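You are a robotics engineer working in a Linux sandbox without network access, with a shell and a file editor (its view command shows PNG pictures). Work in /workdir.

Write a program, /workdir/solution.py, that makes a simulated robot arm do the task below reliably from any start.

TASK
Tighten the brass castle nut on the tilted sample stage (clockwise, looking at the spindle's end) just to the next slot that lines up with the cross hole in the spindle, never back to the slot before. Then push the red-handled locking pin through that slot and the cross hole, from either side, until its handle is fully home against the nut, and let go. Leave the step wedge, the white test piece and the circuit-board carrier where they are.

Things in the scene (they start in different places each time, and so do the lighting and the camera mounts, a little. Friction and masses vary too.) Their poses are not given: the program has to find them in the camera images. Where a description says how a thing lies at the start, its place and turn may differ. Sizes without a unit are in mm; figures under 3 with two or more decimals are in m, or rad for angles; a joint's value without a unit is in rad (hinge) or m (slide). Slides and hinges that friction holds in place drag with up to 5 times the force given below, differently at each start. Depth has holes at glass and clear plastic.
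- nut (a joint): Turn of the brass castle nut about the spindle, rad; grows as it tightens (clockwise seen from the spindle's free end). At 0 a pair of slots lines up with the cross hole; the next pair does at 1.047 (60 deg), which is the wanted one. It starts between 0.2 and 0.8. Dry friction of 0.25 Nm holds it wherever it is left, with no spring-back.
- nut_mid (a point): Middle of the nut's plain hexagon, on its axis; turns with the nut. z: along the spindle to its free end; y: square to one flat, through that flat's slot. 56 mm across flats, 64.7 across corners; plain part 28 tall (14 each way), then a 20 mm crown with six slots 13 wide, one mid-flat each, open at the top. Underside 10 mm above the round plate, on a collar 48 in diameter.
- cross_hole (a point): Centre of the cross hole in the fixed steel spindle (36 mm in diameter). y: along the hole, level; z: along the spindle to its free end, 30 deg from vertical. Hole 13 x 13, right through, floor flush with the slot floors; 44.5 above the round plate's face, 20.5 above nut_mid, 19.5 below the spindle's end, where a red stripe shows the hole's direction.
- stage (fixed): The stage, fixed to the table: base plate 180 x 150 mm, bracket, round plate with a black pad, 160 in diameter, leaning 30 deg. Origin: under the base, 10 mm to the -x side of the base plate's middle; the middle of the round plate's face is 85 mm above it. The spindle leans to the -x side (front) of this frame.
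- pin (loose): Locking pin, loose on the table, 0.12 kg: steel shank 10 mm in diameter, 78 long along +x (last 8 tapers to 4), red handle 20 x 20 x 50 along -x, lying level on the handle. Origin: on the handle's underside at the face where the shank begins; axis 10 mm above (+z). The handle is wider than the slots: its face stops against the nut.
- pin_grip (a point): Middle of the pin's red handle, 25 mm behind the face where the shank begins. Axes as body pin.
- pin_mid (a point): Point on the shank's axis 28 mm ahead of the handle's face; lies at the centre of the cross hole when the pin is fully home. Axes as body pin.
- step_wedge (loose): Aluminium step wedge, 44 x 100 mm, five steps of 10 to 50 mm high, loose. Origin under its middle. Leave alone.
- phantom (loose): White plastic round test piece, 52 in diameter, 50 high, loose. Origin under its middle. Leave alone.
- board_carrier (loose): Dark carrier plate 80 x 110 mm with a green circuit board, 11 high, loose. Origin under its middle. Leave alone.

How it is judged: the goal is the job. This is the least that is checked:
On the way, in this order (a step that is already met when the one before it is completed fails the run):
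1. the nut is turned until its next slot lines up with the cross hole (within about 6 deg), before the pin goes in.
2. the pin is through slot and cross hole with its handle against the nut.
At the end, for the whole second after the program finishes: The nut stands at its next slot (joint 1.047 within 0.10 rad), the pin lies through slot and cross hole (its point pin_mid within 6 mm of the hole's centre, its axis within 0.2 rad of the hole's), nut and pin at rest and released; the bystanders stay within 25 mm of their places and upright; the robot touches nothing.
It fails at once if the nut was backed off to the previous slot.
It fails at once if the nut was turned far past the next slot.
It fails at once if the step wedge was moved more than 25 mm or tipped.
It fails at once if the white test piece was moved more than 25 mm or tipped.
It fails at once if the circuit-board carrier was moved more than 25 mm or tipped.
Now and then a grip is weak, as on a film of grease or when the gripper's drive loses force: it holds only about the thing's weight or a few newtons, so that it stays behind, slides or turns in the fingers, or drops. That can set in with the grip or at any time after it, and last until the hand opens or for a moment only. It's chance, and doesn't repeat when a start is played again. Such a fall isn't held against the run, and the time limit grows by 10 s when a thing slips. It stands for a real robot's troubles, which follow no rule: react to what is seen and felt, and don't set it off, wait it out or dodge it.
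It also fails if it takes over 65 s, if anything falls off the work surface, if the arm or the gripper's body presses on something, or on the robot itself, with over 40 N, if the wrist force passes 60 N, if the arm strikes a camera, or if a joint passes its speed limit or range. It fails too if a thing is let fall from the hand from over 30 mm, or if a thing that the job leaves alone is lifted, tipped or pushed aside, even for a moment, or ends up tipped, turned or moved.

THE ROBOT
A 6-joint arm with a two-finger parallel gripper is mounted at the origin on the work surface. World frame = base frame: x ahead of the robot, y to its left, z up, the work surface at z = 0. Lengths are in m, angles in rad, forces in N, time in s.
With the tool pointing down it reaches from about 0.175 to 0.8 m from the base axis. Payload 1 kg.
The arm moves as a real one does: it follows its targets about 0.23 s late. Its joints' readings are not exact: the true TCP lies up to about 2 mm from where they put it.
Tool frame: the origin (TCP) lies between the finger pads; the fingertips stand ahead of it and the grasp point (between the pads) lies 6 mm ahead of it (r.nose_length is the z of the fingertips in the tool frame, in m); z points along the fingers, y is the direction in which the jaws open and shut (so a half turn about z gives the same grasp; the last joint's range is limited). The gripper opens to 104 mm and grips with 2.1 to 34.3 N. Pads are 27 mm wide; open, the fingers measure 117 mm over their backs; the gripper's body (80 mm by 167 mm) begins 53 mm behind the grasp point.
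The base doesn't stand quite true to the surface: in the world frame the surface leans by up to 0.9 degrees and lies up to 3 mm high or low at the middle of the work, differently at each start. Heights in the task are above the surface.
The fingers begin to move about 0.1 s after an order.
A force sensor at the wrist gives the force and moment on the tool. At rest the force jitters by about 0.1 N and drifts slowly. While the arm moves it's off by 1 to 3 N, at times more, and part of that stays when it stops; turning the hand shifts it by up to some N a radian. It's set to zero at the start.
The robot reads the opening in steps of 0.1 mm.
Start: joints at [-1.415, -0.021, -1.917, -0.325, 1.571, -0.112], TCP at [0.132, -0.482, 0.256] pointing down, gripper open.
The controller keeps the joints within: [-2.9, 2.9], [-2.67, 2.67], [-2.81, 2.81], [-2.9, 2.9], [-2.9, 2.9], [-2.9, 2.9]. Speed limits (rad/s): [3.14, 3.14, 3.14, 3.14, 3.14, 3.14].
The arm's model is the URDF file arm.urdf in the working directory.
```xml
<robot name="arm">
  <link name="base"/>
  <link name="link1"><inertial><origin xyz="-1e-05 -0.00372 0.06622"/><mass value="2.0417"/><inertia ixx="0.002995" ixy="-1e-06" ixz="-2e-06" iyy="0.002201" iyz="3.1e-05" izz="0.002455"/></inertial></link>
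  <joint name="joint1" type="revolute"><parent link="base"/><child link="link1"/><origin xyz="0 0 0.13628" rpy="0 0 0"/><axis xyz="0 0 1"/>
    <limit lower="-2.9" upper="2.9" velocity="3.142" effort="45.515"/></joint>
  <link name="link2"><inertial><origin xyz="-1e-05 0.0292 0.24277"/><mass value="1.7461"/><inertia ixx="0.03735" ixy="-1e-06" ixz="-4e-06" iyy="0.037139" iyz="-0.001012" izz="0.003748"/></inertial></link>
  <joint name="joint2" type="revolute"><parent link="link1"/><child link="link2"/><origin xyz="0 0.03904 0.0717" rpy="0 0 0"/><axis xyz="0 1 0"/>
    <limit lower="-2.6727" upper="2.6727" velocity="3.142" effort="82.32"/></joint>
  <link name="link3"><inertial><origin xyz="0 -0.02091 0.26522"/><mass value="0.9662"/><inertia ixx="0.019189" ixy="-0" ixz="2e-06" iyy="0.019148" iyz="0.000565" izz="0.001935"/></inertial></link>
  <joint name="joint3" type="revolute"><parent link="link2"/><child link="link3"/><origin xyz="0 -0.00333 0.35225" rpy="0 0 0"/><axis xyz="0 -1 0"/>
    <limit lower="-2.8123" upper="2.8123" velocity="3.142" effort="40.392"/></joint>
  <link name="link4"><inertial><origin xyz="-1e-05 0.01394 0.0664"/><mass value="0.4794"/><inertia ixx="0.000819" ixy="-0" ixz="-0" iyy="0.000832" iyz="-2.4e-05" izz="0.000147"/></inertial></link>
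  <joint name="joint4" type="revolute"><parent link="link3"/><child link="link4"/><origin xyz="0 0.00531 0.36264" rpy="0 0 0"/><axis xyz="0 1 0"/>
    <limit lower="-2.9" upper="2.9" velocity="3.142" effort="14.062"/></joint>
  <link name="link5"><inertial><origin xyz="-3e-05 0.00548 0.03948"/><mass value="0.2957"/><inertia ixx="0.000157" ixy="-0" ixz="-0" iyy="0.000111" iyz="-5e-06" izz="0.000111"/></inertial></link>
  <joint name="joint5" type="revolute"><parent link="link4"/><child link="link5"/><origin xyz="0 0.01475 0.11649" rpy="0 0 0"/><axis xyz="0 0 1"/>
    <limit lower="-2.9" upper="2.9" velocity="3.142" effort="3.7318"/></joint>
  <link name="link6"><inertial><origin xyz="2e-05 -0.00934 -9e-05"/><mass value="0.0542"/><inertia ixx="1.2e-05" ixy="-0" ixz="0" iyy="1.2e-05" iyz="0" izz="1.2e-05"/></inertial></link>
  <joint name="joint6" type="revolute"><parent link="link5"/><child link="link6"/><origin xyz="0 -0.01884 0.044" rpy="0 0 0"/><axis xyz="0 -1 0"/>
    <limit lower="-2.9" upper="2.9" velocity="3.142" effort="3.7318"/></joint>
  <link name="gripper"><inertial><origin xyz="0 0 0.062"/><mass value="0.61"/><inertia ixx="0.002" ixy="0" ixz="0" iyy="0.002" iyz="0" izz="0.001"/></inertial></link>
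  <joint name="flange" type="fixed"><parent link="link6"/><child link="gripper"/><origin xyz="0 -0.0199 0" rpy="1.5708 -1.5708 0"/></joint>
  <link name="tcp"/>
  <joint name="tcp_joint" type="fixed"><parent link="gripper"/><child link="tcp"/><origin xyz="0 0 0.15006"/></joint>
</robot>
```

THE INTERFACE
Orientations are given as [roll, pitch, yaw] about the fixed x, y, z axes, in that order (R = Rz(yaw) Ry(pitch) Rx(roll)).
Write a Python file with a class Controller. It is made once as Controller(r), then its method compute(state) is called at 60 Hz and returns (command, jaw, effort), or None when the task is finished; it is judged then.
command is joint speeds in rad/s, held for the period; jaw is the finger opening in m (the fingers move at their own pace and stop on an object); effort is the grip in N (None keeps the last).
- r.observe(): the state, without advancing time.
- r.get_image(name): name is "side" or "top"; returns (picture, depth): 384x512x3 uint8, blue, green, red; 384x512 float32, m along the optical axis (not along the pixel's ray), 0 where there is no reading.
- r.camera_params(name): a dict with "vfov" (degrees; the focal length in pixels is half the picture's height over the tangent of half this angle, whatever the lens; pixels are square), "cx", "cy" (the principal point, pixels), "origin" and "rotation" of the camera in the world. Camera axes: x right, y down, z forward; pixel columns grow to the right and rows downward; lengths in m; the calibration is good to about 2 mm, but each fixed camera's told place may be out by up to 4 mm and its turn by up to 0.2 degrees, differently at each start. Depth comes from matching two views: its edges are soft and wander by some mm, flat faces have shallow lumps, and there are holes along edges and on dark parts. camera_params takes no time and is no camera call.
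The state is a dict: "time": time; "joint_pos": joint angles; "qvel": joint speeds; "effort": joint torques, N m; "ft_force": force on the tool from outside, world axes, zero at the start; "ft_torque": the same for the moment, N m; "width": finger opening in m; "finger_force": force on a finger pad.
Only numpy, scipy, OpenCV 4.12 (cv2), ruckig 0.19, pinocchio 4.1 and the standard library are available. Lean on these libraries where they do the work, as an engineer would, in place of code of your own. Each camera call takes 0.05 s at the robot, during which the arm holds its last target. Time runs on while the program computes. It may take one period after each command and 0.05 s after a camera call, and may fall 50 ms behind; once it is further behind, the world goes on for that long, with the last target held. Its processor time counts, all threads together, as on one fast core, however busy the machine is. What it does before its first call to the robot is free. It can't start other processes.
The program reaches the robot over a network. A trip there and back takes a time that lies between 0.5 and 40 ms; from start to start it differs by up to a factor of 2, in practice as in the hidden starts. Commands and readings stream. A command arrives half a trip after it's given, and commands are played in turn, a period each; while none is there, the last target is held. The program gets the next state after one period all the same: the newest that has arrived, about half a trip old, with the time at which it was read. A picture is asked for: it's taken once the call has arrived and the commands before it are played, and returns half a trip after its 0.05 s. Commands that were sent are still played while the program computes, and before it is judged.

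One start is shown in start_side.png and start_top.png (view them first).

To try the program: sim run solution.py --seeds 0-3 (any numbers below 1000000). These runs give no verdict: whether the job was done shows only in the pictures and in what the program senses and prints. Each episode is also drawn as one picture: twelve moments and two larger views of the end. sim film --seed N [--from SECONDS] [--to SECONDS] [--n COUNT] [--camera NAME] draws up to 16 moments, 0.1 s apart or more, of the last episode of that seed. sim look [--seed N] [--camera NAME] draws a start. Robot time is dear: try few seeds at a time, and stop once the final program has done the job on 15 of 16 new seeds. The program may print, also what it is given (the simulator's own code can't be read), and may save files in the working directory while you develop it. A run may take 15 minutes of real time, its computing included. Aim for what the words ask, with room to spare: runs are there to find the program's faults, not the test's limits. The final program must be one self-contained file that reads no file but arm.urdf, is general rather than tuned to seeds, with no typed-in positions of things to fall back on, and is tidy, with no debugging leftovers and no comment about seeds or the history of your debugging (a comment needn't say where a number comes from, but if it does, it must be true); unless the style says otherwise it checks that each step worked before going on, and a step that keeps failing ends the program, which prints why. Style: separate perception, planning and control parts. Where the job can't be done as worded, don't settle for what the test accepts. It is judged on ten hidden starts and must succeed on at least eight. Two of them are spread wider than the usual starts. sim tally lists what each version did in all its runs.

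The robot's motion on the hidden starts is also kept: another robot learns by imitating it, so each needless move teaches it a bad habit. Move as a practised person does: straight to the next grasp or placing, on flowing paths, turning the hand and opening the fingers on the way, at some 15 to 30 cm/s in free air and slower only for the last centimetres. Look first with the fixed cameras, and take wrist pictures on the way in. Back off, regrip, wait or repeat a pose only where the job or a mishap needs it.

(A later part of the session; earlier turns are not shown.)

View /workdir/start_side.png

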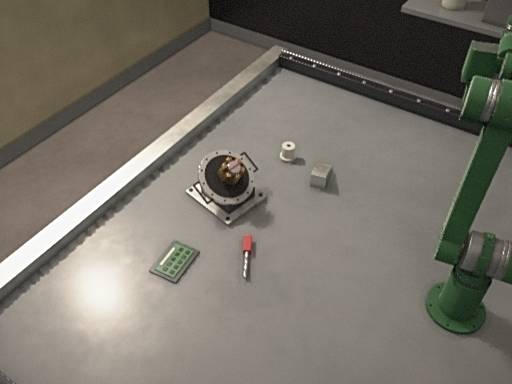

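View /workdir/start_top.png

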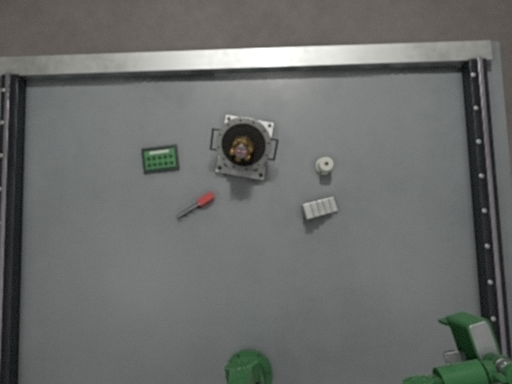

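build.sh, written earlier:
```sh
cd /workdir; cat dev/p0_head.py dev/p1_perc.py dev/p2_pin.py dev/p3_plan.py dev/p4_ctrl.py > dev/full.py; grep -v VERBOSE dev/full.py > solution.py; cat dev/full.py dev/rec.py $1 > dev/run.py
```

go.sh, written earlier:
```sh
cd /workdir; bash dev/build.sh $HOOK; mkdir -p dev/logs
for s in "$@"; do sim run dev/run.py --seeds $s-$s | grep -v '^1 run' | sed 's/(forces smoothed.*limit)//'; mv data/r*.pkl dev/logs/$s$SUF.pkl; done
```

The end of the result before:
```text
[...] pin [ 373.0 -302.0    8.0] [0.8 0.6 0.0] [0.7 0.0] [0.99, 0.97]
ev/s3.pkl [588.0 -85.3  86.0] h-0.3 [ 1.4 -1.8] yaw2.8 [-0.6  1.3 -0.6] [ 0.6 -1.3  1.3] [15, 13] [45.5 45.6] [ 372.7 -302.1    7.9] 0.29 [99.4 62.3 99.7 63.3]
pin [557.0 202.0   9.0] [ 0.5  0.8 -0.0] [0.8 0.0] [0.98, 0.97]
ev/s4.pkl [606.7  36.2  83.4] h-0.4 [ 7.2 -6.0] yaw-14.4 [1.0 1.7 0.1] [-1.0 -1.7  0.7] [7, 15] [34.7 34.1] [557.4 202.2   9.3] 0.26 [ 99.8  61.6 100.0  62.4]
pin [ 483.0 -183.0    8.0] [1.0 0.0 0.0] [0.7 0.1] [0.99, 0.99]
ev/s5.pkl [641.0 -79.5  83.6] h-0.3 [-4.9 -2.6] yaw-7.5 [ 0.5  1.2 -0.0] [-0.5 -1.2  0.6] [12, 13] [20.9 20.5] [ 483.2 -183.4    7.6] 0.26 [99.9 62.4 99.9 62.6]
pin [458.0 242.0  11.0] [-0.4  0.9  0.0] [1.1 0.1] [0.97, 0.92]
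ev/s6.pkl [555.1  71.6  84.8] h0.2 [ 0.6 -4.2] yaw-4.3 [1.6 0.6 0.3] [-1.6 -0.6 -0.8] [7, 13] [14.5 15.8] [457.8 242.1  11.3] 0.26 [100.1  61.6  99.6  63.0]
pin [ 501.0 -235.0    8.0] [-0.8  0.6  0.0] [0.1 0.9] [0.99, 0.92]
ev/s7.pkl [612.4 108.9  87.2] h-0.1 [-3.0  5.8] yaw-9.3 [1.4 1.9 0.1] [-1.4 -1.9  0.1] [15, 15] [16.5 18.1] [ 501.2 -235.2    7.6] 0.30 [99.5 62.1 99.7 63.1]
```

```bash
cd /workdir; sed -i 's/(0.8, 0.55) if strict/(0.8, 0.45) if strict/' dev/p2_pin.py; HOOK=dev/hk.py SUF=f bash dev/go.sh 109;  HOOK=dev/hk_skew.py SUF=f bash dev/go.sh 113
```

```text
seed 109: ran (46.31 s, 0.17 s of it while the program computed)
  peaks : {'wrist_N': 20.72, 'joint_speed': 0.42}
  printed:
    pin [ 568. -338.   14.] [ 0.89  0.45 -0.  ] [0.   0.75] [0.99, 0.93]
    FAULT {'kind': 'droop', 'a': 35, 'done': 1}
    ridge 1.26 0.0
    nut seen -0.6
    FAULT short
    fitting the pin: the hand bumped into something
    fitting the pin: the hand bumped into something
    pin [ 584. -329.   15.] [ 0.67  0.74 -0.01] [1.02 0.09] [0.99, 0.97]
    ridge 1.34 0.0
    nut seen 9.1
    fitting the pin: the nut is not at the slot
    pin [ 586. -332.   15.] [ 0.67  0.74 -0.01] [0.55 0.12] [0.99, 0.83]
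    ridge 1.13 0.0
    nut seen 0.0
    pushed True [-0.1 -2.7  0.2] [-2.5 -7.8  1.1]
    slide [ 0.   1.5 -1.5] [196] 5.8
    Done: the nut was turned to 1.054 rad and the pin is home.
seed 109 drawn, picture: /workdir/pics/film_47_109.png
seed 113: ran (7.08 s, 0.11 s of it while the program computed)
  peaks : {'wrist_N': 14.11, 'joint_speed': 0.32}
  printed:
    pin [426. 290.  13.] [-0.92  0.4   0.01] [0.08 0.75] [0.96, 0.97]
    nut seen at 0.3073368400842679
    turning the nut: the jaws sit askew on the nut
    turning the nut: the jaws sit askew on the nut
    turning the nut: the jaws sit askew on the nut
    Stopped: turning the nut failed 3 times, last because the jaws sit askew on the nut
seed 113 drawn, picture: /workdir/pics/film_48_113.png
```

```bash
cd /workdir; python3 - <<'E'
import pickle,numpy as np
np.set_printoptions(precision=1,suppress=True)
for f,t1 in (('113f',9),('109f',19)):
    D=pickle.load(open(f'dev/logs/{f}.pkl','rb'));L=D['log'];print(D['shift']*1e3)
    for a,b in zip(L,L[1:]):
        if a['tag']!=b['tag'] and a['st']['time']<t1:print('%.2f'%a['st']['time'],a['tag'],'w%.1f'%(a['st']['width']*1e3),'yaw %.1f %.1f'%tuple(np.degrees([a['pose'][5],a['target'][5]])),'nut %.1f'%np.degrees(a['nut'] or 0),a['force'],a['pose'][:3]*1e3)
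E
```

View /workdir/pics/film_47_109.png

```text
[0. 0. 0.]
0.00 sv/survey w103.8 yaw -74.7 -74.7 nut 0.0 [0. 0. 0.] [ 131.8 -480.1  246.1]
3.16 tighten_nut/follow w88.0 yaw -62.1 -62.5 nut 6.1 [-0.5  0.2 -0.2] [ 581.4 -124.9  112.7]
3.48 tighten_nut/close w60.6 yaw -63.0 -62.5 nut 6.1 [-8.9  5.   3.7] [ 583.3 -128.   106.7]
3.62 tighten_nut/open w62.4 yaw -62.7 -62.5 nut -4.7 [-5.6  1.7  1.6] [ 583.7 -127.9  107. ]
4.17 tighten_nut/move/follow w88.0 yaw -55.4 -51.6 nut -4.7 [-0.8 -0.2 -0.3] [ 585.2 -126.3  107.7]
4.49 tighten_nut/close w63.3 yaw -52.5 -51.6 nut -4.7 [-4.   1.7  0.7] [ 584.  -128.3  106.2]
4.64 tighten_nut/open w65.1 yaw -51.4 -51.6 nut 12.6 [-1.4  1.7 -1.3] [ 584.2 -128.   106.5]
5.28 tighten_nut/move/follow w88.0 yaw -63.5 -68.9 nut 12.6 [0.4 0.5 0.7] [ 585.6 -126.5  107.8]
5.61 tighten_nut/close w58.0 yaw -68.9 -68.9 nut 12.6 [-6.6  2.4  1.3] [ 583.8 -128.2  105.9]
5.76 tighten_nut/open w59.8 yaw -68.8 -68.9 nut 8.1 [-2.6  1.  -1. ] [ 584.1 -127.9  106.3]
[0.3 0.1 0.1]
0.00 survey w103.8 yaw -74.7 -74.7 nut 0.0 [0. 0. 0.] [ 132.3 -480.1  246.1]
3.46 tighten_nut/follow w88.0 yaw -80.3 -80.3 nut 14.9 [ 0.2  0.  -0.4] [519.3  29.  112.1]
3.79 tighten_nut/close w55.9 yaw -80.6 -80.3 nut 14.9 [6.1 1.5 1.8] [525.5  29.8 109.5]
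5.42 tighten_nut/turn_nut w55.9 yaw -125.0 -125.7 nut 59.5 [ 3.4  0.4 -0.7] [524.2  30.2 108.7]
5.58 tighten_nut/open w57.9 yaw -125.7 -125.7 nut 59.6 [0.1 0.7 2.2] [523.8  30.5 107.9]
8.46 lock_nut/take/take_pin/follow w58.0 yaw -152.4 -152.3 nut 59.6 [0.7 0.3 1.1] [ 575.3 -333.6   30.7]
8.81 lock_nut/take/take_pin/close w19.9 yaw -152.3 -152.3 nut 59.6 [-0.2  0.4  0.9] [ 575.3 -333.7   28.1]
12.01 lock_nut/carry_pin/follow w19.8 yaw -95.6 -95.7 nut 59.6 [-1.  -0.1 -1.3] [531.9 174.5 132.1]
12.03 lock_nut/carry_pin w19.8 yaw -95.6 -95.7 nut 59.6 [-0.9 -0.1 -1.3] [532.  174.1 131.7]
13.30 lock_nut/ins/move/follow w19.8 yaw -94.7 -95.7 nut 59.6 [ 1.  19.7  2.9] [527.5 160.4 133.6]
13.72 lock_nut/ins/move/follow/recoil w19.8 yaw -94.9 -95.0 nut 59.6 [-0.8  0.4 -1.3] [526.9 162.  132.4]
13.73 lock_nut/put_pin_back/rest w19.8 yaw -95.0 -95.0 nut 59.6 [-0.7  0.  -1.2] [527.  162.  132.5]
14.62 lock_nut/put_pin_back/follow w19.8 yaw -100.5 -108.5 nut 59.6 [ 5.  16.8 -1.2] [527.1 117.  186.8]
15.03 lock_nut/put_pin_back/follow/recoil w19.8 yaw -99.0 -97.9 nut 59.6 [ 2.8 -1.5  4.1] [530.7 133.5 184.9]
15.37 lock_nut/put_pin_back/rest w19.8 yaw -98.0 -97.9 nut 59.6 [-0.3  0.  -1.2] [526.4 151.9 178.1]
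18.08 lock_nut/put_pin_back/follow w18.8 yaw -152.1 -152.0 nut 59.6 [ 0.1 -0.5 -1.4] [ 507.9 -368.3  147.6]
```

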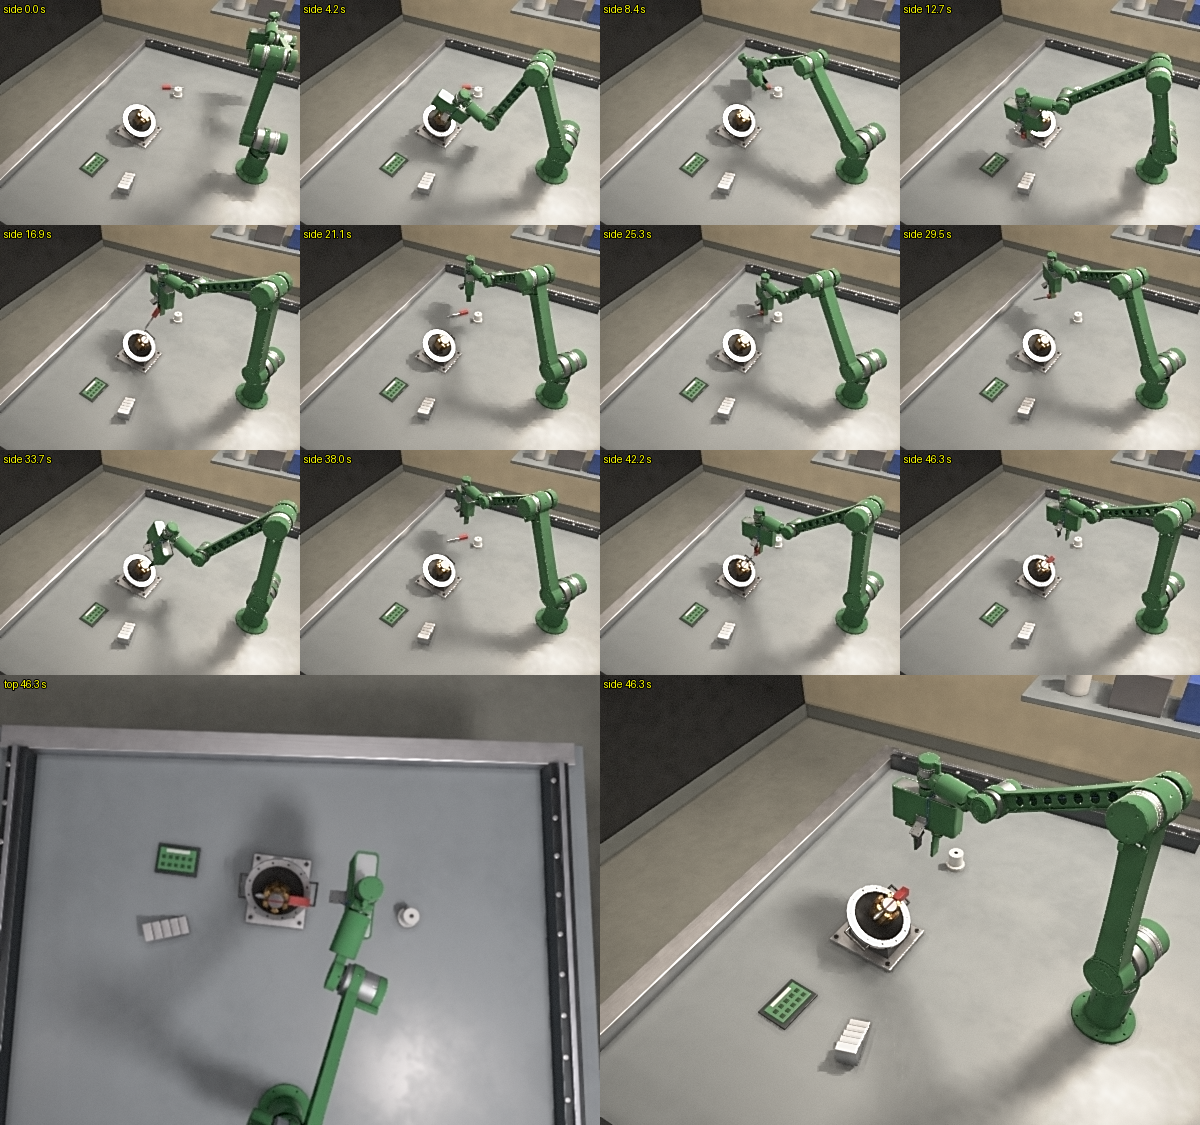

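```bash
cd /workdir; cat > /tmp/e.py <<'E'
import sys;sys.path.insert(0,'dev');from ed import *
P4.sub('''        self.skew_guess = 1  # Which way to try next if the jaws sit askew on the nut.
''','''        self.skew = 0.0  # The last correction for jaws that sat askew on the nut.
''')
P4.cut('''            if nut_slack(arm.width) > SQUARE_TOLERANCE:''','''                raise Mishap("the jaws sit''','''            slack = nut_slack(arm.width)
            if slack > SQUARE_TOLERANCE:
                # The opening tells by how much but not which way: keep to a way while it helps.
                self.skew = np.copysign(slack, self.skew if slack < abs(self.skew) else -self.skew)
                self.nut_angle += self.skew
''')
P3.sub('''arrive=EZ, first_opening=0.0):
        """Path out along `leave`, across and in against `arrive`, with the corners cut as
        widely as hand and held pin have room for. The fingers may start out wider."""''','''arrive=EZ, first_opening=0.0, hanging=False):
        """Path out along `leave`, across and in against `arrive`, with the corners cut as widely
        as hand and held pin have room for. The fingers may start out wider; the pin may hang down."""''')
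P3.sub('''        for height, cut in itertools.product(heights, (0.09, 0.05, 0.025, 0.01)):
''','''        shapes = itertools.product(heights, (0.09, 0.05, 0.025, 0.01))
        if hanging and not near:
            shapes = [(TRAVEL_HEIGHT + SHANK_LENGTH, 0.04)]
        for height, cut in shapes:
''')
P4.sub('HANDLE_WIDTH, grip, arrive=down)','HANDLE_WIDTH, grip, arrive=down, hanging=True)')
E
python3 /tmp/e.py; (echo "FAULTS=[]"; sed -n '2,$p' dev/hk.py; cat dev/hk_skew.py) > dev/hk2.py; HOOK=dev/hk2.py SUF=f bash dev/go.sh 113
ft(){ (echo "FAULTS=$2"; cat dev/faults.py) > dev/hk.py; HOOK=dev/hk.py SUF=f bash dev/go.sh $1; }; ft 107 "[dict(kind='droop',a=35)]"
```

```text
seed 113: ran (23.15 s, 0.12 s of it while the program computed)
  peaks : {'wrist_N': 17.42, 'joint_speed': 0.47}
  printed:
    pin [426. 290.  13.] [-0.92  0.4   0.01] [0.08 0.75] [0.96, 0.97]
    nut seen at 0.3073368400842679
    turning the nut: the jaws sit askew on the nut
    turning the nut: the jaws sit askew on the nut
    turning the nut: the jaws sit askew on the nut
    ridge 0.8 0.0
    nut seen 0.7
    FAULT short
    slide [-16.   -1.5   0. ] [135] 3.9
    fitting the pin: the pin is not fully home
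    pushed True [0.  0.9 1.3] [-3.8  7.2  4.1]
    slide [-2.   0.  -1.5] [143] 7.1
    Done: the nut was turned to 1.040 rad and the pin is home.
seed 113 drawn, picture: /workdir/pics/film_49_113.png
seed 107: ran (23.18 s, 0.12 s of it while the program computed)
  peaks : {'wrist_N': 14.63, 'joint_speed': 0.64}
  printed:
    pin [ 561. -415.   12.] [-0.54  0.84 -0.  ] [0.64 0.  ] [0.97, 0.85]
    FAULT {'kind': 'droop', 'a': 35, 'done': 1}
    ridge -0.12 0.0
    fitting the pin: the pin has moved in the fingers
    pin [ 556. -414.   11.] [-0.46  0.89 -0.  ] [0.71 0.2 ] [0.9]
    ridge 0.44 0.0
    nut seen 0.2
    pushed True [-0.1 -4.3  2.4] [  3.1 -10.2  -0.7]
    slide [-2.   1.5  1.5] [143] 5.7
    Done: the nut was turned to 1.040 rad and the pin is home.
seed 107 drawn, picture: /workdir/pics/film_50_107.png
```

```bash
cd /workdir; cat > /tmp/e.py <<'E'
import sys;sys.path.insert(0,'dev');from ed import *
P4.sub('''        self.centring = []  # Grasp''','''        self.tip_missed = False  # Whether the last try was given up because the tip did not show.
        self.centring = []  # Grasp''')
P4.sub('''        if tip_is_missing(top, grip.pin(arm.pose)):
            raise Mishap("the pin has moved in the fingers")
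        angle''','''        # If the tip does not show after a fresh grip either, it is left to touch to decide.
        self.tip_missed = not self.tip_missed and tip_is_missing(top, grip.pin(arm.pose))
        if self.tip_missed:
            raise Mishap("the pin has moved in the fingers")
        angle''')
E
python3 /tmp/e.py; bash dev/build.sh; awk 'length>118{print FILENAME": "FNR": "length}' solution.py; grep -n -i 'seed\b\|debug\|DBG\|print' solution.py; python3 -m pyflakes solution.py 2>&1 | head; timeout 600 python3 dev/mc3.py 2>&1 | tail -8; sim run solution.py --seeds 3000-3003
```

```text
652:    def joints(self, pose, seed, steps=3):
653:        """Joint angles for a pose near the one that the seed gives."""
656:        joints = seed
667:        seed = np.array([bearing(pose), 0.3, -1.6, -0.33, np.pi / 2, bearing(pose) - pose[5]])
668:        joints = self.joints(pose, seed, steps=8)
1107:        print(f"Done: the nut was turned to {self.nut_angle:.3f} rad and the pin is home.")
1115:                print(f"{name}: {reason}")
1449:            print(f"Stopped: {reason}")
[1.42 0.56 2.69 1.81 1.82 1.88] [0.91 1.76 0.9  2.56 0.44 0.93] 0.082 0.142 [ 0.44 -0.06  0.09] -0.07 [ 0.37 -0.17  0.01] -2.22
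[3.04 0.97 2.52 2.3 ]
seed 3000: ran (15.94 s, 0.12 s of it while the program computed)
  peaks (forces smoothed over 0.04 s; joint_speed as a share of its limit): {'wrist_N': 14.5, 'joint_speed': 0.48}
  printed:
    Done: the nut was turned to 1.040 rad and the pin is home.
seed 3001: ran (15.48 s, 0.14 s of it while the program computed)
  peaks (forces smoothed over 0.04 s; joint_speed as a share of its limit): {'wrist_N': 9.25, 'joint_speed': 0.58}
  printed:
    Done: the nut was turned to 1.040 rad and the pin is home.
seed 3002: ran (14.53 s, 0.12 s of it while the program computed)
  peaks (forces smoothed over 0.04 s; joint_speed as a share of its limit): {'wrist_N': 10.88, 'joint_speed': 0.57}
  printed:
    Done: the nut was turned to 1.040 rad and the pin is home.
seed 3003: ran (15.35 s, 0.12 s of it while the program computed)
  peaks (forces smoothed over 0.04 s; joint_speed as a share of its limit): {'wrist_N': 16.92, 'joint_speed': 0.44}
  printed:
    Done: the nut was turned to 1.040 rad and the pin is home.
seed 3000 drawn, picture: /workdir/pics/film_54_3000.png
seed 3001 drawn, picture: /workdir/pics/film_54_3001.png
seed 3002 drawn, picture: /workdir/pics/film_54_3002.png
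seed 3003 drawn, picture: /workdir/pics/film_54_3003.png
4 run
```

```bash
cd /workdir; cat > dev/ends.py <<'E'
import sys,glob,cv2,numpy as np,os
rows=[]
for s in sys.argv[1:]:
    im=cv2.imread(max(glob.glob(f'pics/film_*_{s}.png'),key=os.path.getmtime))
    rows.append(np.hstack([np.vstack([im[:225,:300],im[225:450,600:900]]),im[675:]]))
cv2.imwrite('pics/a.png',np.vstack(rows))
E
python3 dev/ends.py 3000 3001 3002 3003; sim tally | tail -3
```

View /workdir/pics/a.png

```text
version 20, dev/run.py: 1 runs, on seeds 113; peak wrist force 17 N, highest fall 0 mm, largest shift of a thing to be left alone 0 mm
version 21, dev/run.py: 1 runs, on seeds 107; peak wrist force 15 N, highest fall 1 mm, largest shift of a thing to be left alone 0 mm
version 22, solution.py as it stands: 4 runs, on seeds 3000-3003; peak wrist force 17 N, highest fall 0 mm, largest shift of a thing to be left alone 0 mm
```

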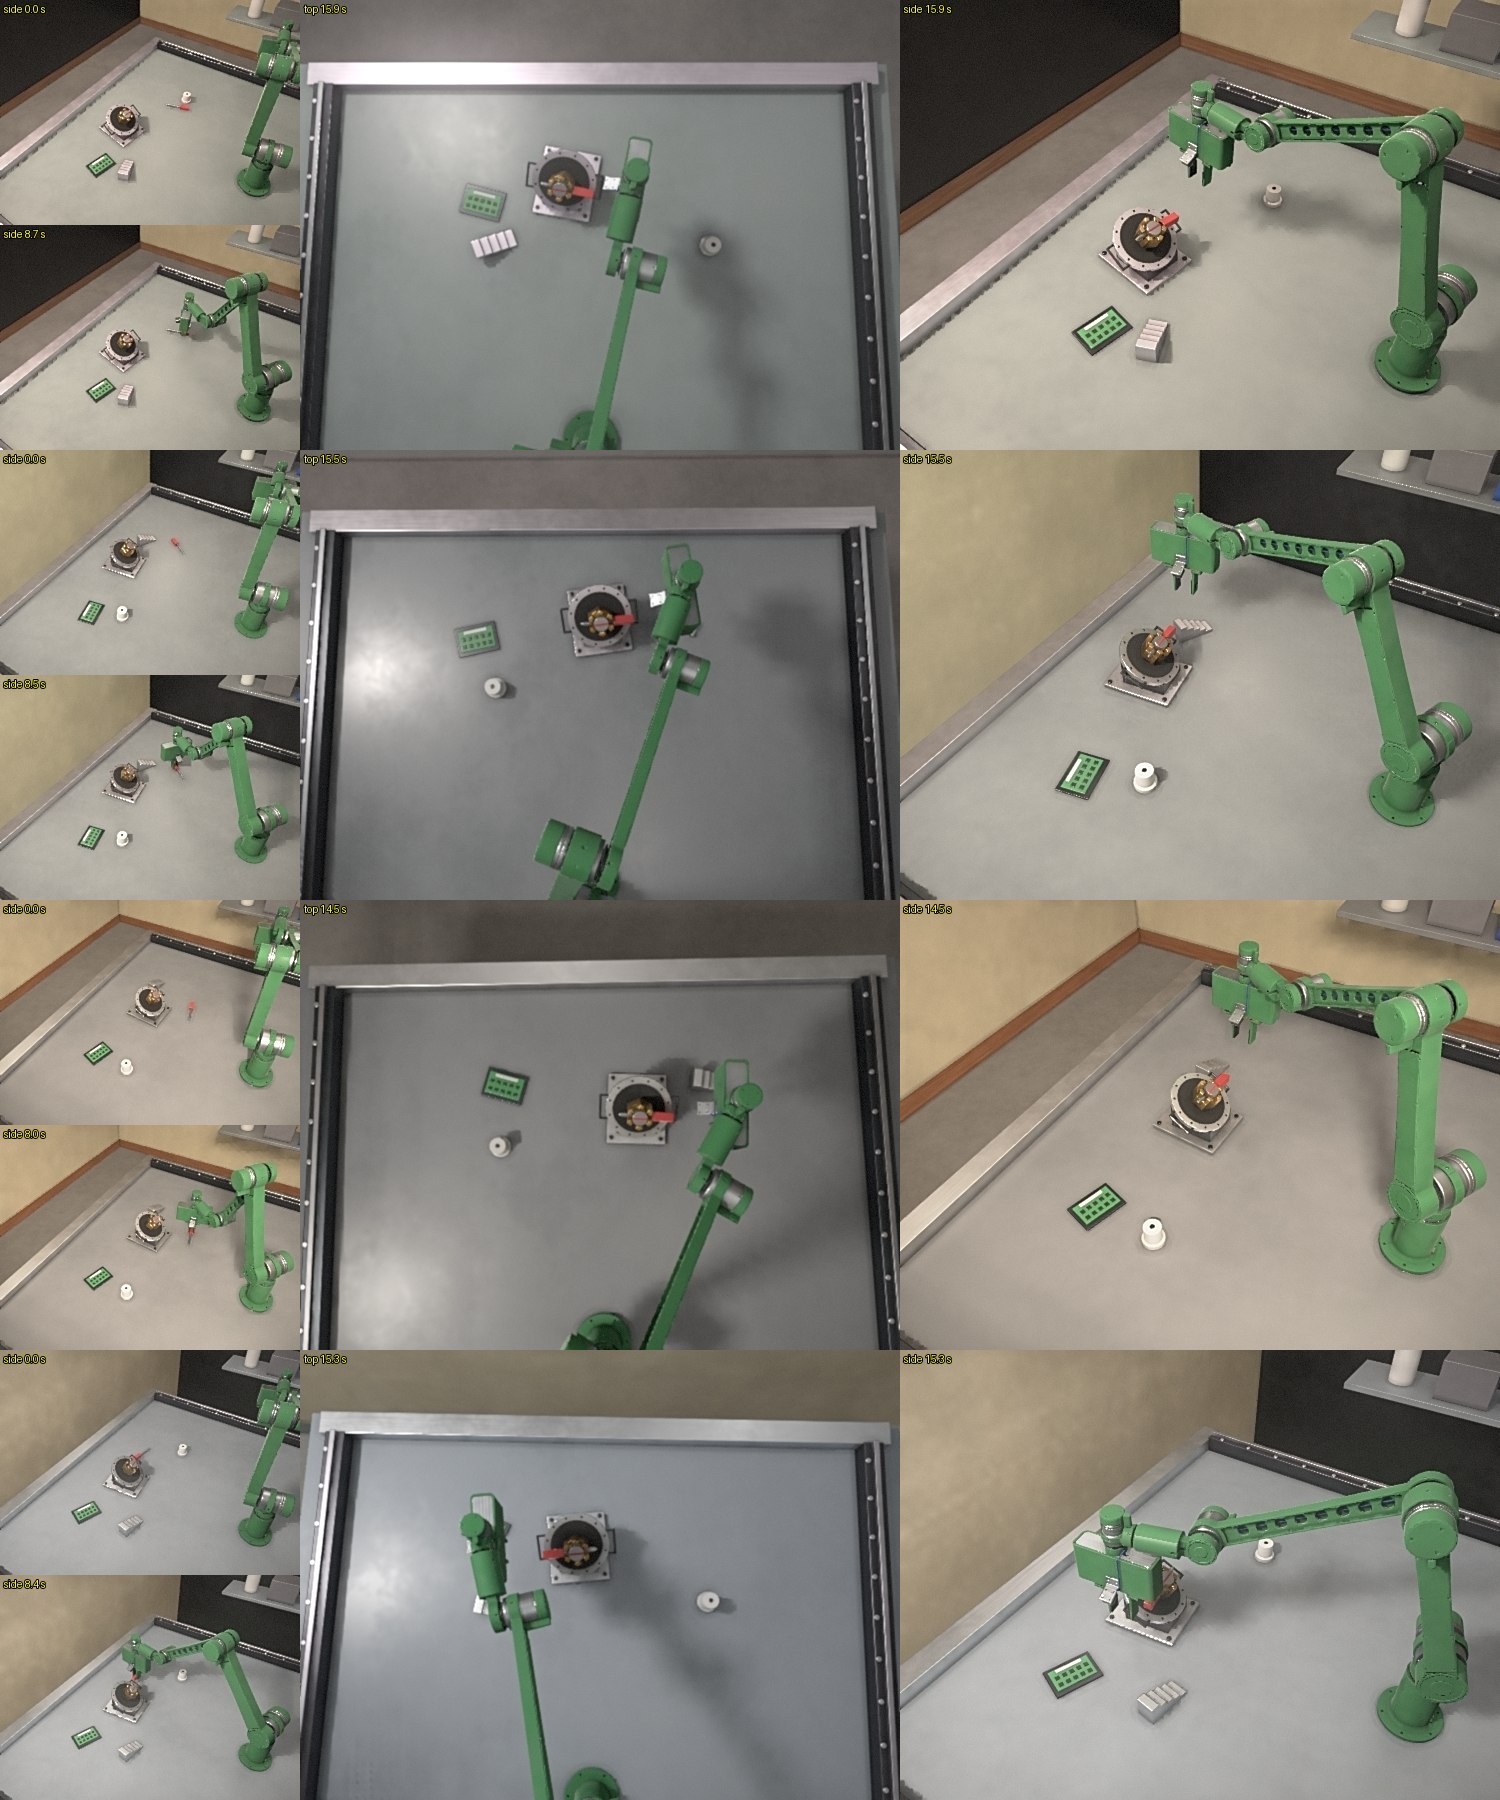

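```bash
cd /workdir; sim run solution.py --seeds 3004-3007 | grep -v drawn | sed 's/(forces smoothed.*limit)//'; python3 dev/ends.py 3004 3005 3006 3007; sim tally | tail -1
```

View /workdir/pics/a.png

```text
seed 3004: ran (16.79 s, 0.14 s of it while the program computed)
  peaks : {'wrist_N': 14.84, 'joint_speed': 0.52}
  printed:
    Done: the nut was turned to 1.040 rad and the pin is home.
seed 3005: ran (15.6 s, 0.13 s of it while the program computed)
  peaks : {'wrist_N': 11.17, 'joint_speed': 0.27}
  printed:
    Done: the nut was turned to 1.039 rad and the pin is home.
seed 3006: ran (16.42 s, 0.12 s of it while the program computed)
  peaks : {'wrist_N': 10.48, 'joint_speed': 0.32}
  printed:
    Done: the nut was turned to 1.040 rad and the pin is home.
seed 3007: ran (15.14 s, 0.13 s of it while the program computed)
  peaks : {'wrist_N': 12.35, 'joint_speed': 0.41}
  printed:
    Done: the nut was turned to 1.040 rad and the pin is home.
4 run
version 22, solution.py as it stands: 8 runs, on seeds 3000-3007; peak wrist force 17 N, highest fall 0 mm, largest shift of a thing to be left alone 0 mm
```

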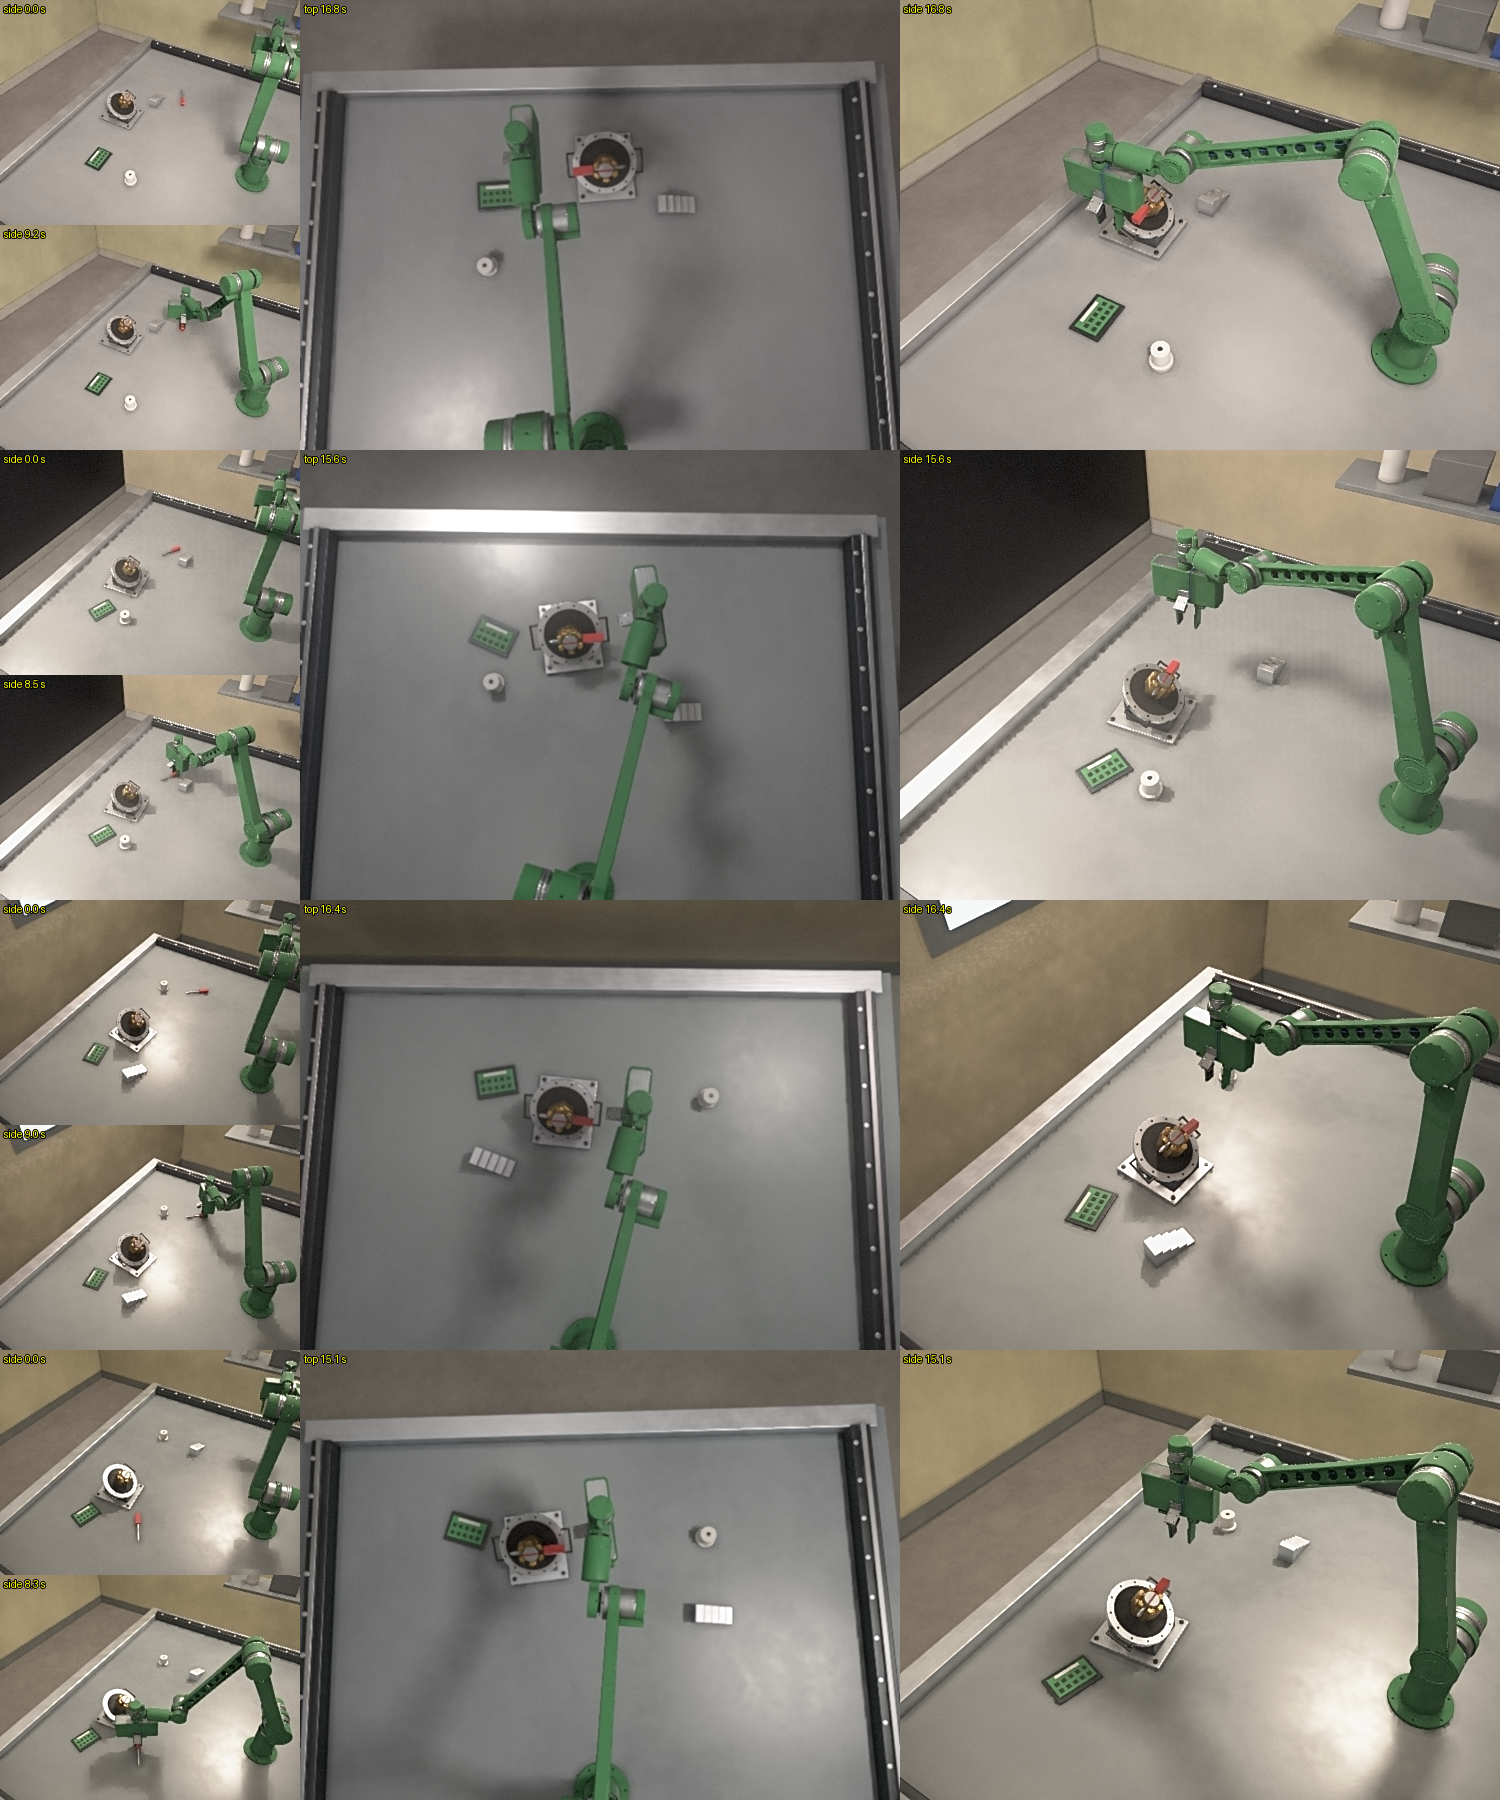

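```bash
cd /workdir; sim run solution.py --seeds 3008-3011 | grep -v drawn | sed 's/(forces smoothed.*limit)//'; python3 dev/ends.py 3008 3009 3010 3011; sim tally | tail -1
```

View /workdir/pics/a.png

```text
seed 3008: ran (15.94 s, 0.12 s of it while the program computed)
  peaks : {'wrist_N': 13.92, 'joint_speed': 0.29}
  printed:
    Done: the nut was turned to 1.040 rad and the pin is home.
seed 3009: ran (16.87 s, 0.12 s of it while the program computed)
  peaks : {'wrist_N': 11.85, 'joint_speed': 0.48}
  printed:
    Done: the nut was turned to 1.040 rad and the pin is home.
seed 3010: ran (15.1 s, 0.12 s of it while the program computed)
  peaks : {'wrist_N': 8.19, 'joint_speed': 0.5}
  printed:
    Done: the nut was turned to 1.041 rad and the pin is home.
seed 3011: ran (15.54 s, 0.15 s of it while the program computed)
  peaks : {'wrist_N': 8.81, 'joint_speed': 0.44}
  printed:
    Done: the nut was turned to 1.039 rad and the pin is home.
4 run
version 22, solution.py as it stands: 12 runs, on seeds 3000-3011; peak wrist force 17 N, highest fall 0 mm, largest shift of a thing to be left alone 0 mm
```

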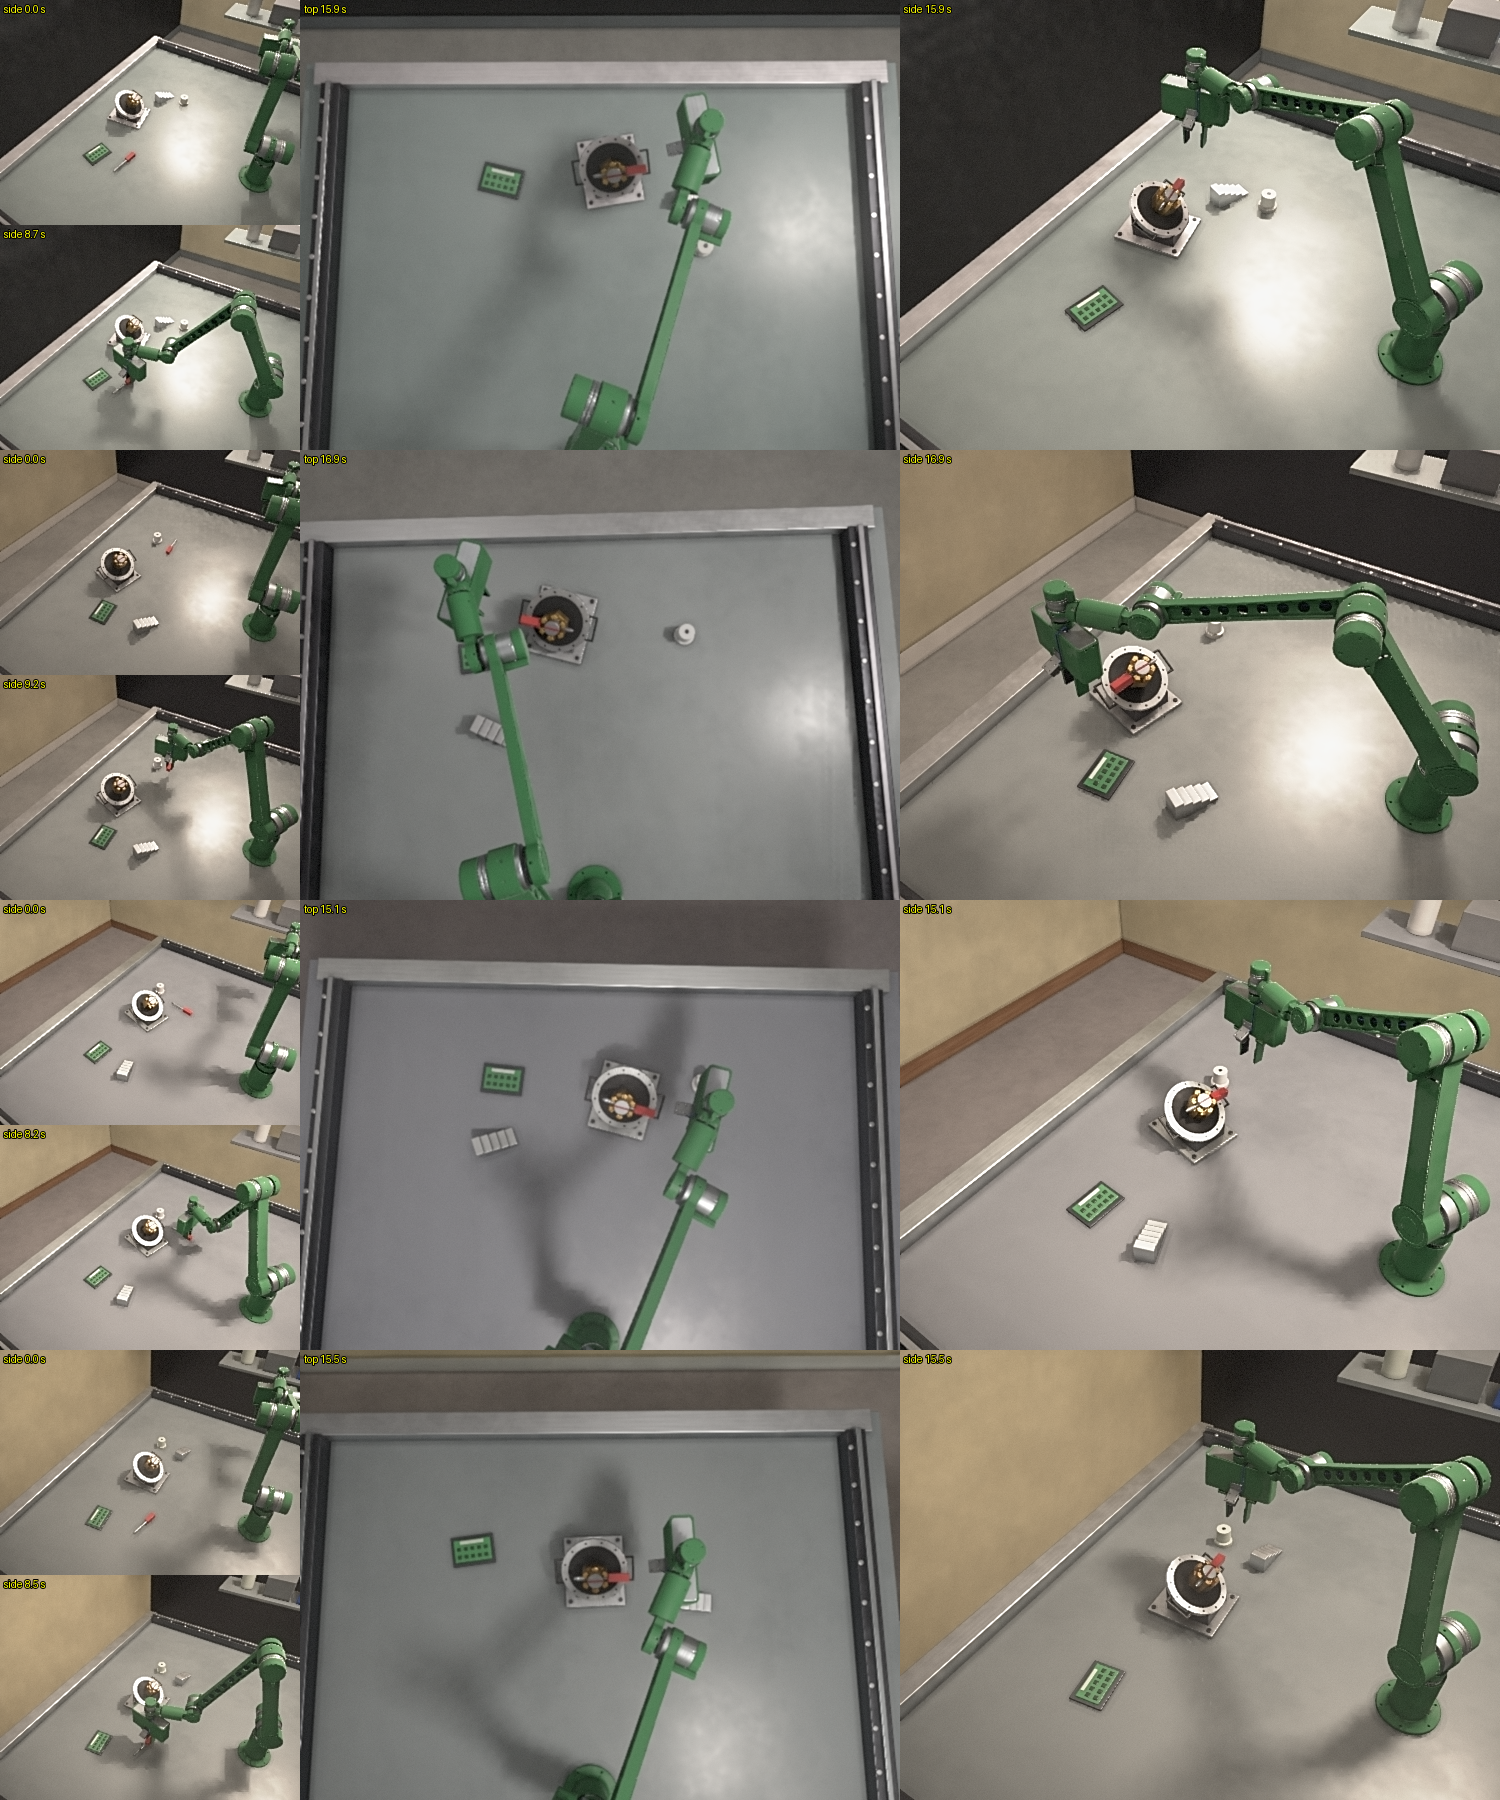

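```bash
cd /workdir; sim run solution.py --seeds 3012-3015 | grep -v drawn | sed 's/(forces smoothed.*limit)//'; python3 dev/ends.py 3012 3013 3014 3015; sim tally | tail -1; grep -c VERBOSE solution.py; grep -n 'open(\|pickle' solution.py | grep -v 'arm.open\|def open'
```

View /workdir/pics/a.png

```text
seed 3012: ran (14.63 s, 0.13 s of it while the program computed)
  peaks : {'wrist_N': 10.66, 'joint_speed': 0.35}
  printed:
    Done: the nut was turned to 1.039 rad and the pin is home.
seed 3013: ran (16.32 s, 0.12 s of it while the program computed)
  peaks : {'wrist_N': 14.54, 'joint_speed': 0.37}
  printed:
    Done: the nut was turned to 1.040 rad and the pin is home.
seed 3014: ran (16.35 s, 0.13 s of it while the program computed)
  peaks : {'wrist_N': 13.48, 'joint_speed': 0.4}
  printed:
    Done: the nut was turned to 1.039 rad and the pin is home.
seed 3015: ran (15.84 s, 0.13 s of it while the program computed)
  peaks : {'wrist_N': 13.71, 'joint_speed': 0.58}
  printed:
    Done: the nut was turned to 1.040 rad and the pin is home.
4 run
version 22, solution.py as it stands: 16 runs, on seeds 3000-3015; peak wrist force 17 N, highest fall 1 mm, largest shift of a thing to be left alone 0 mm
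0
```

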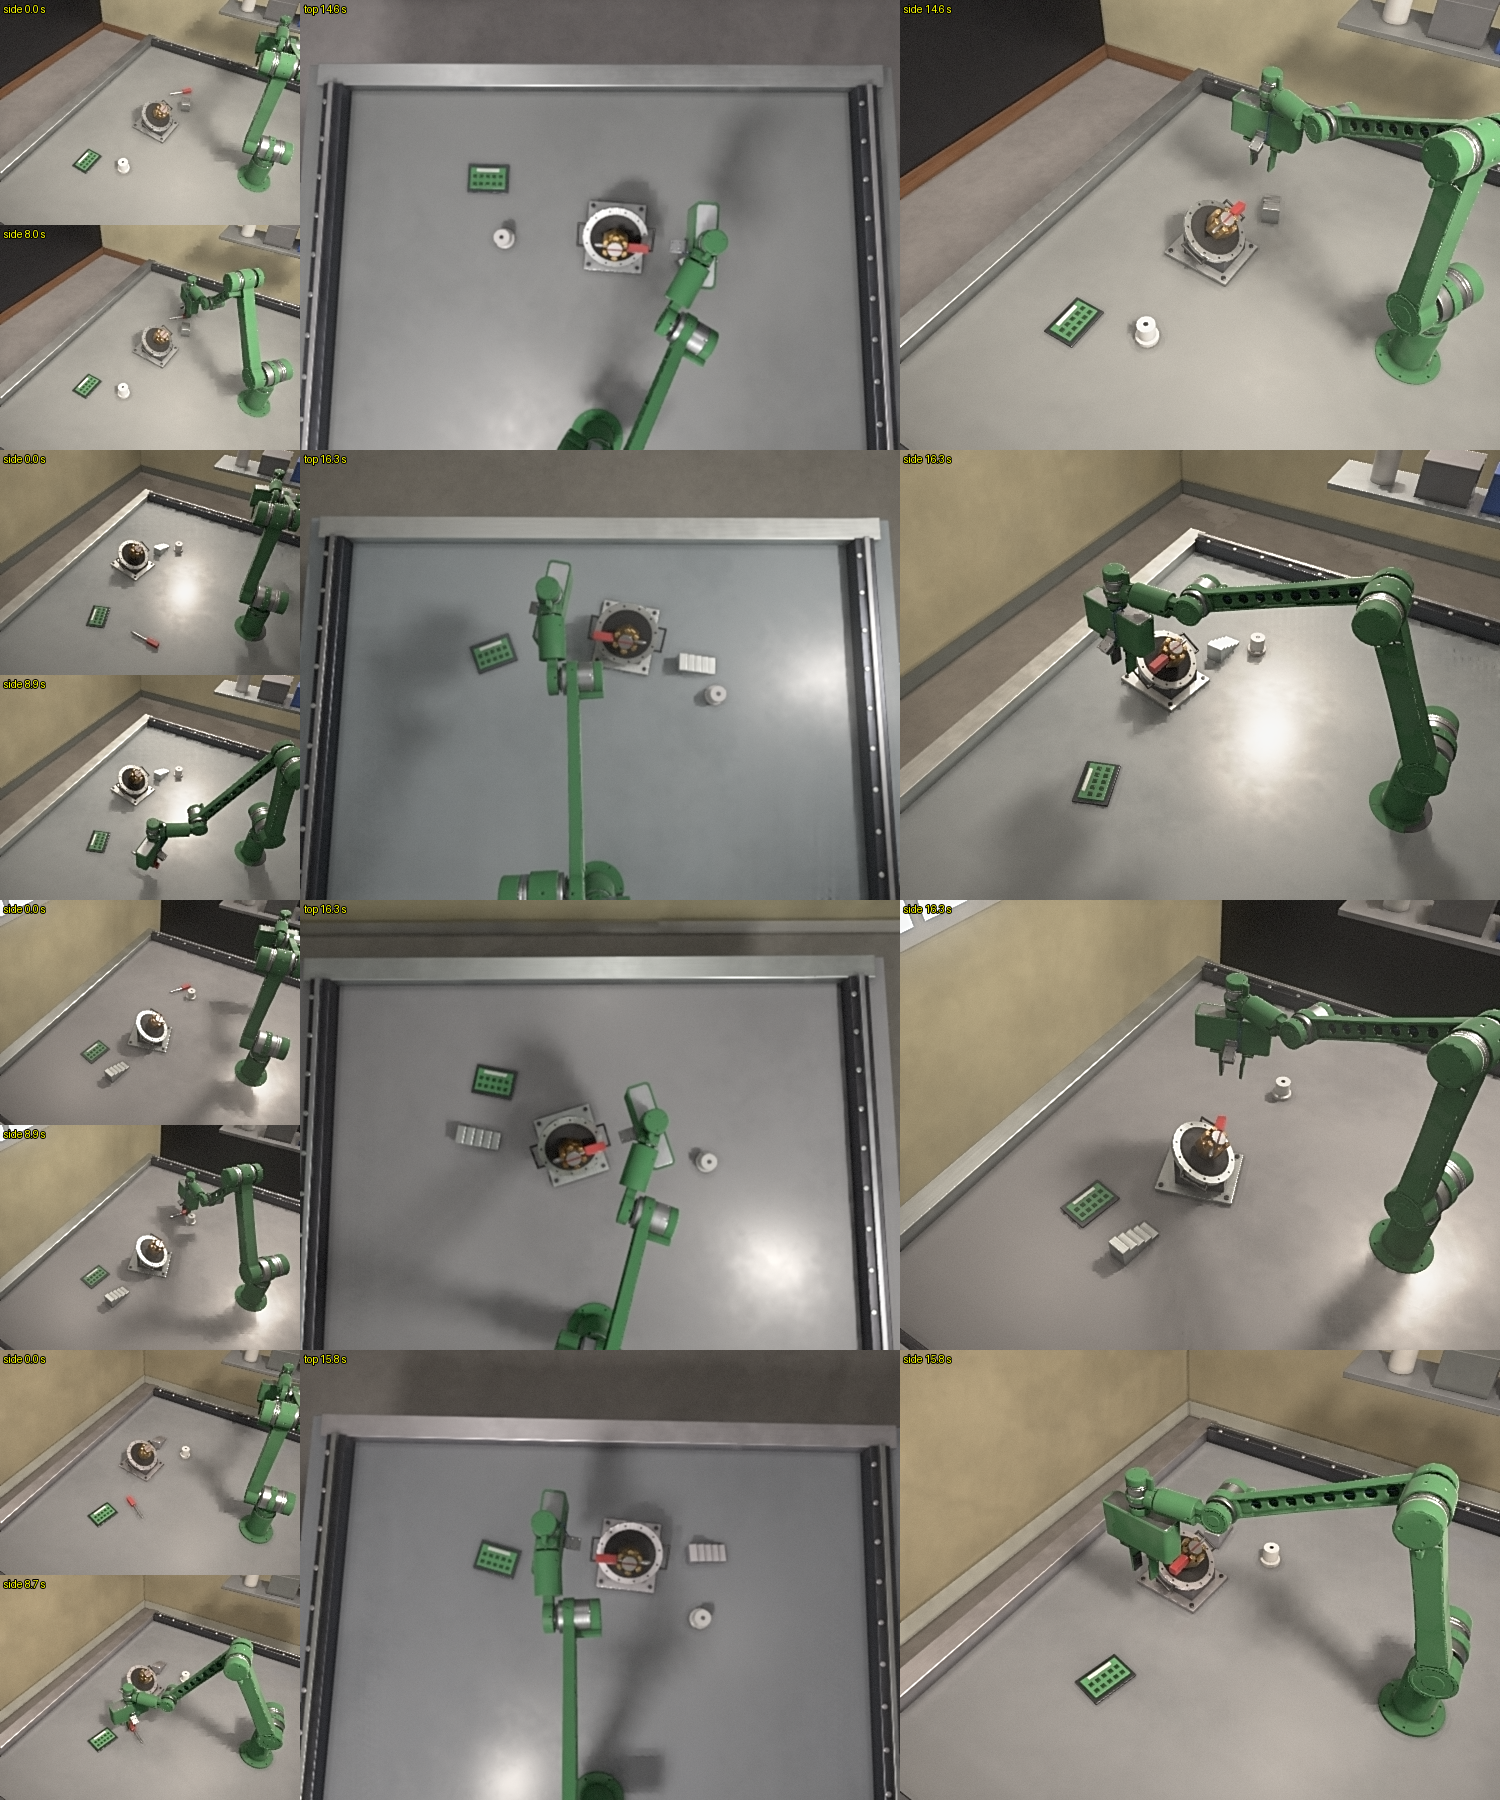

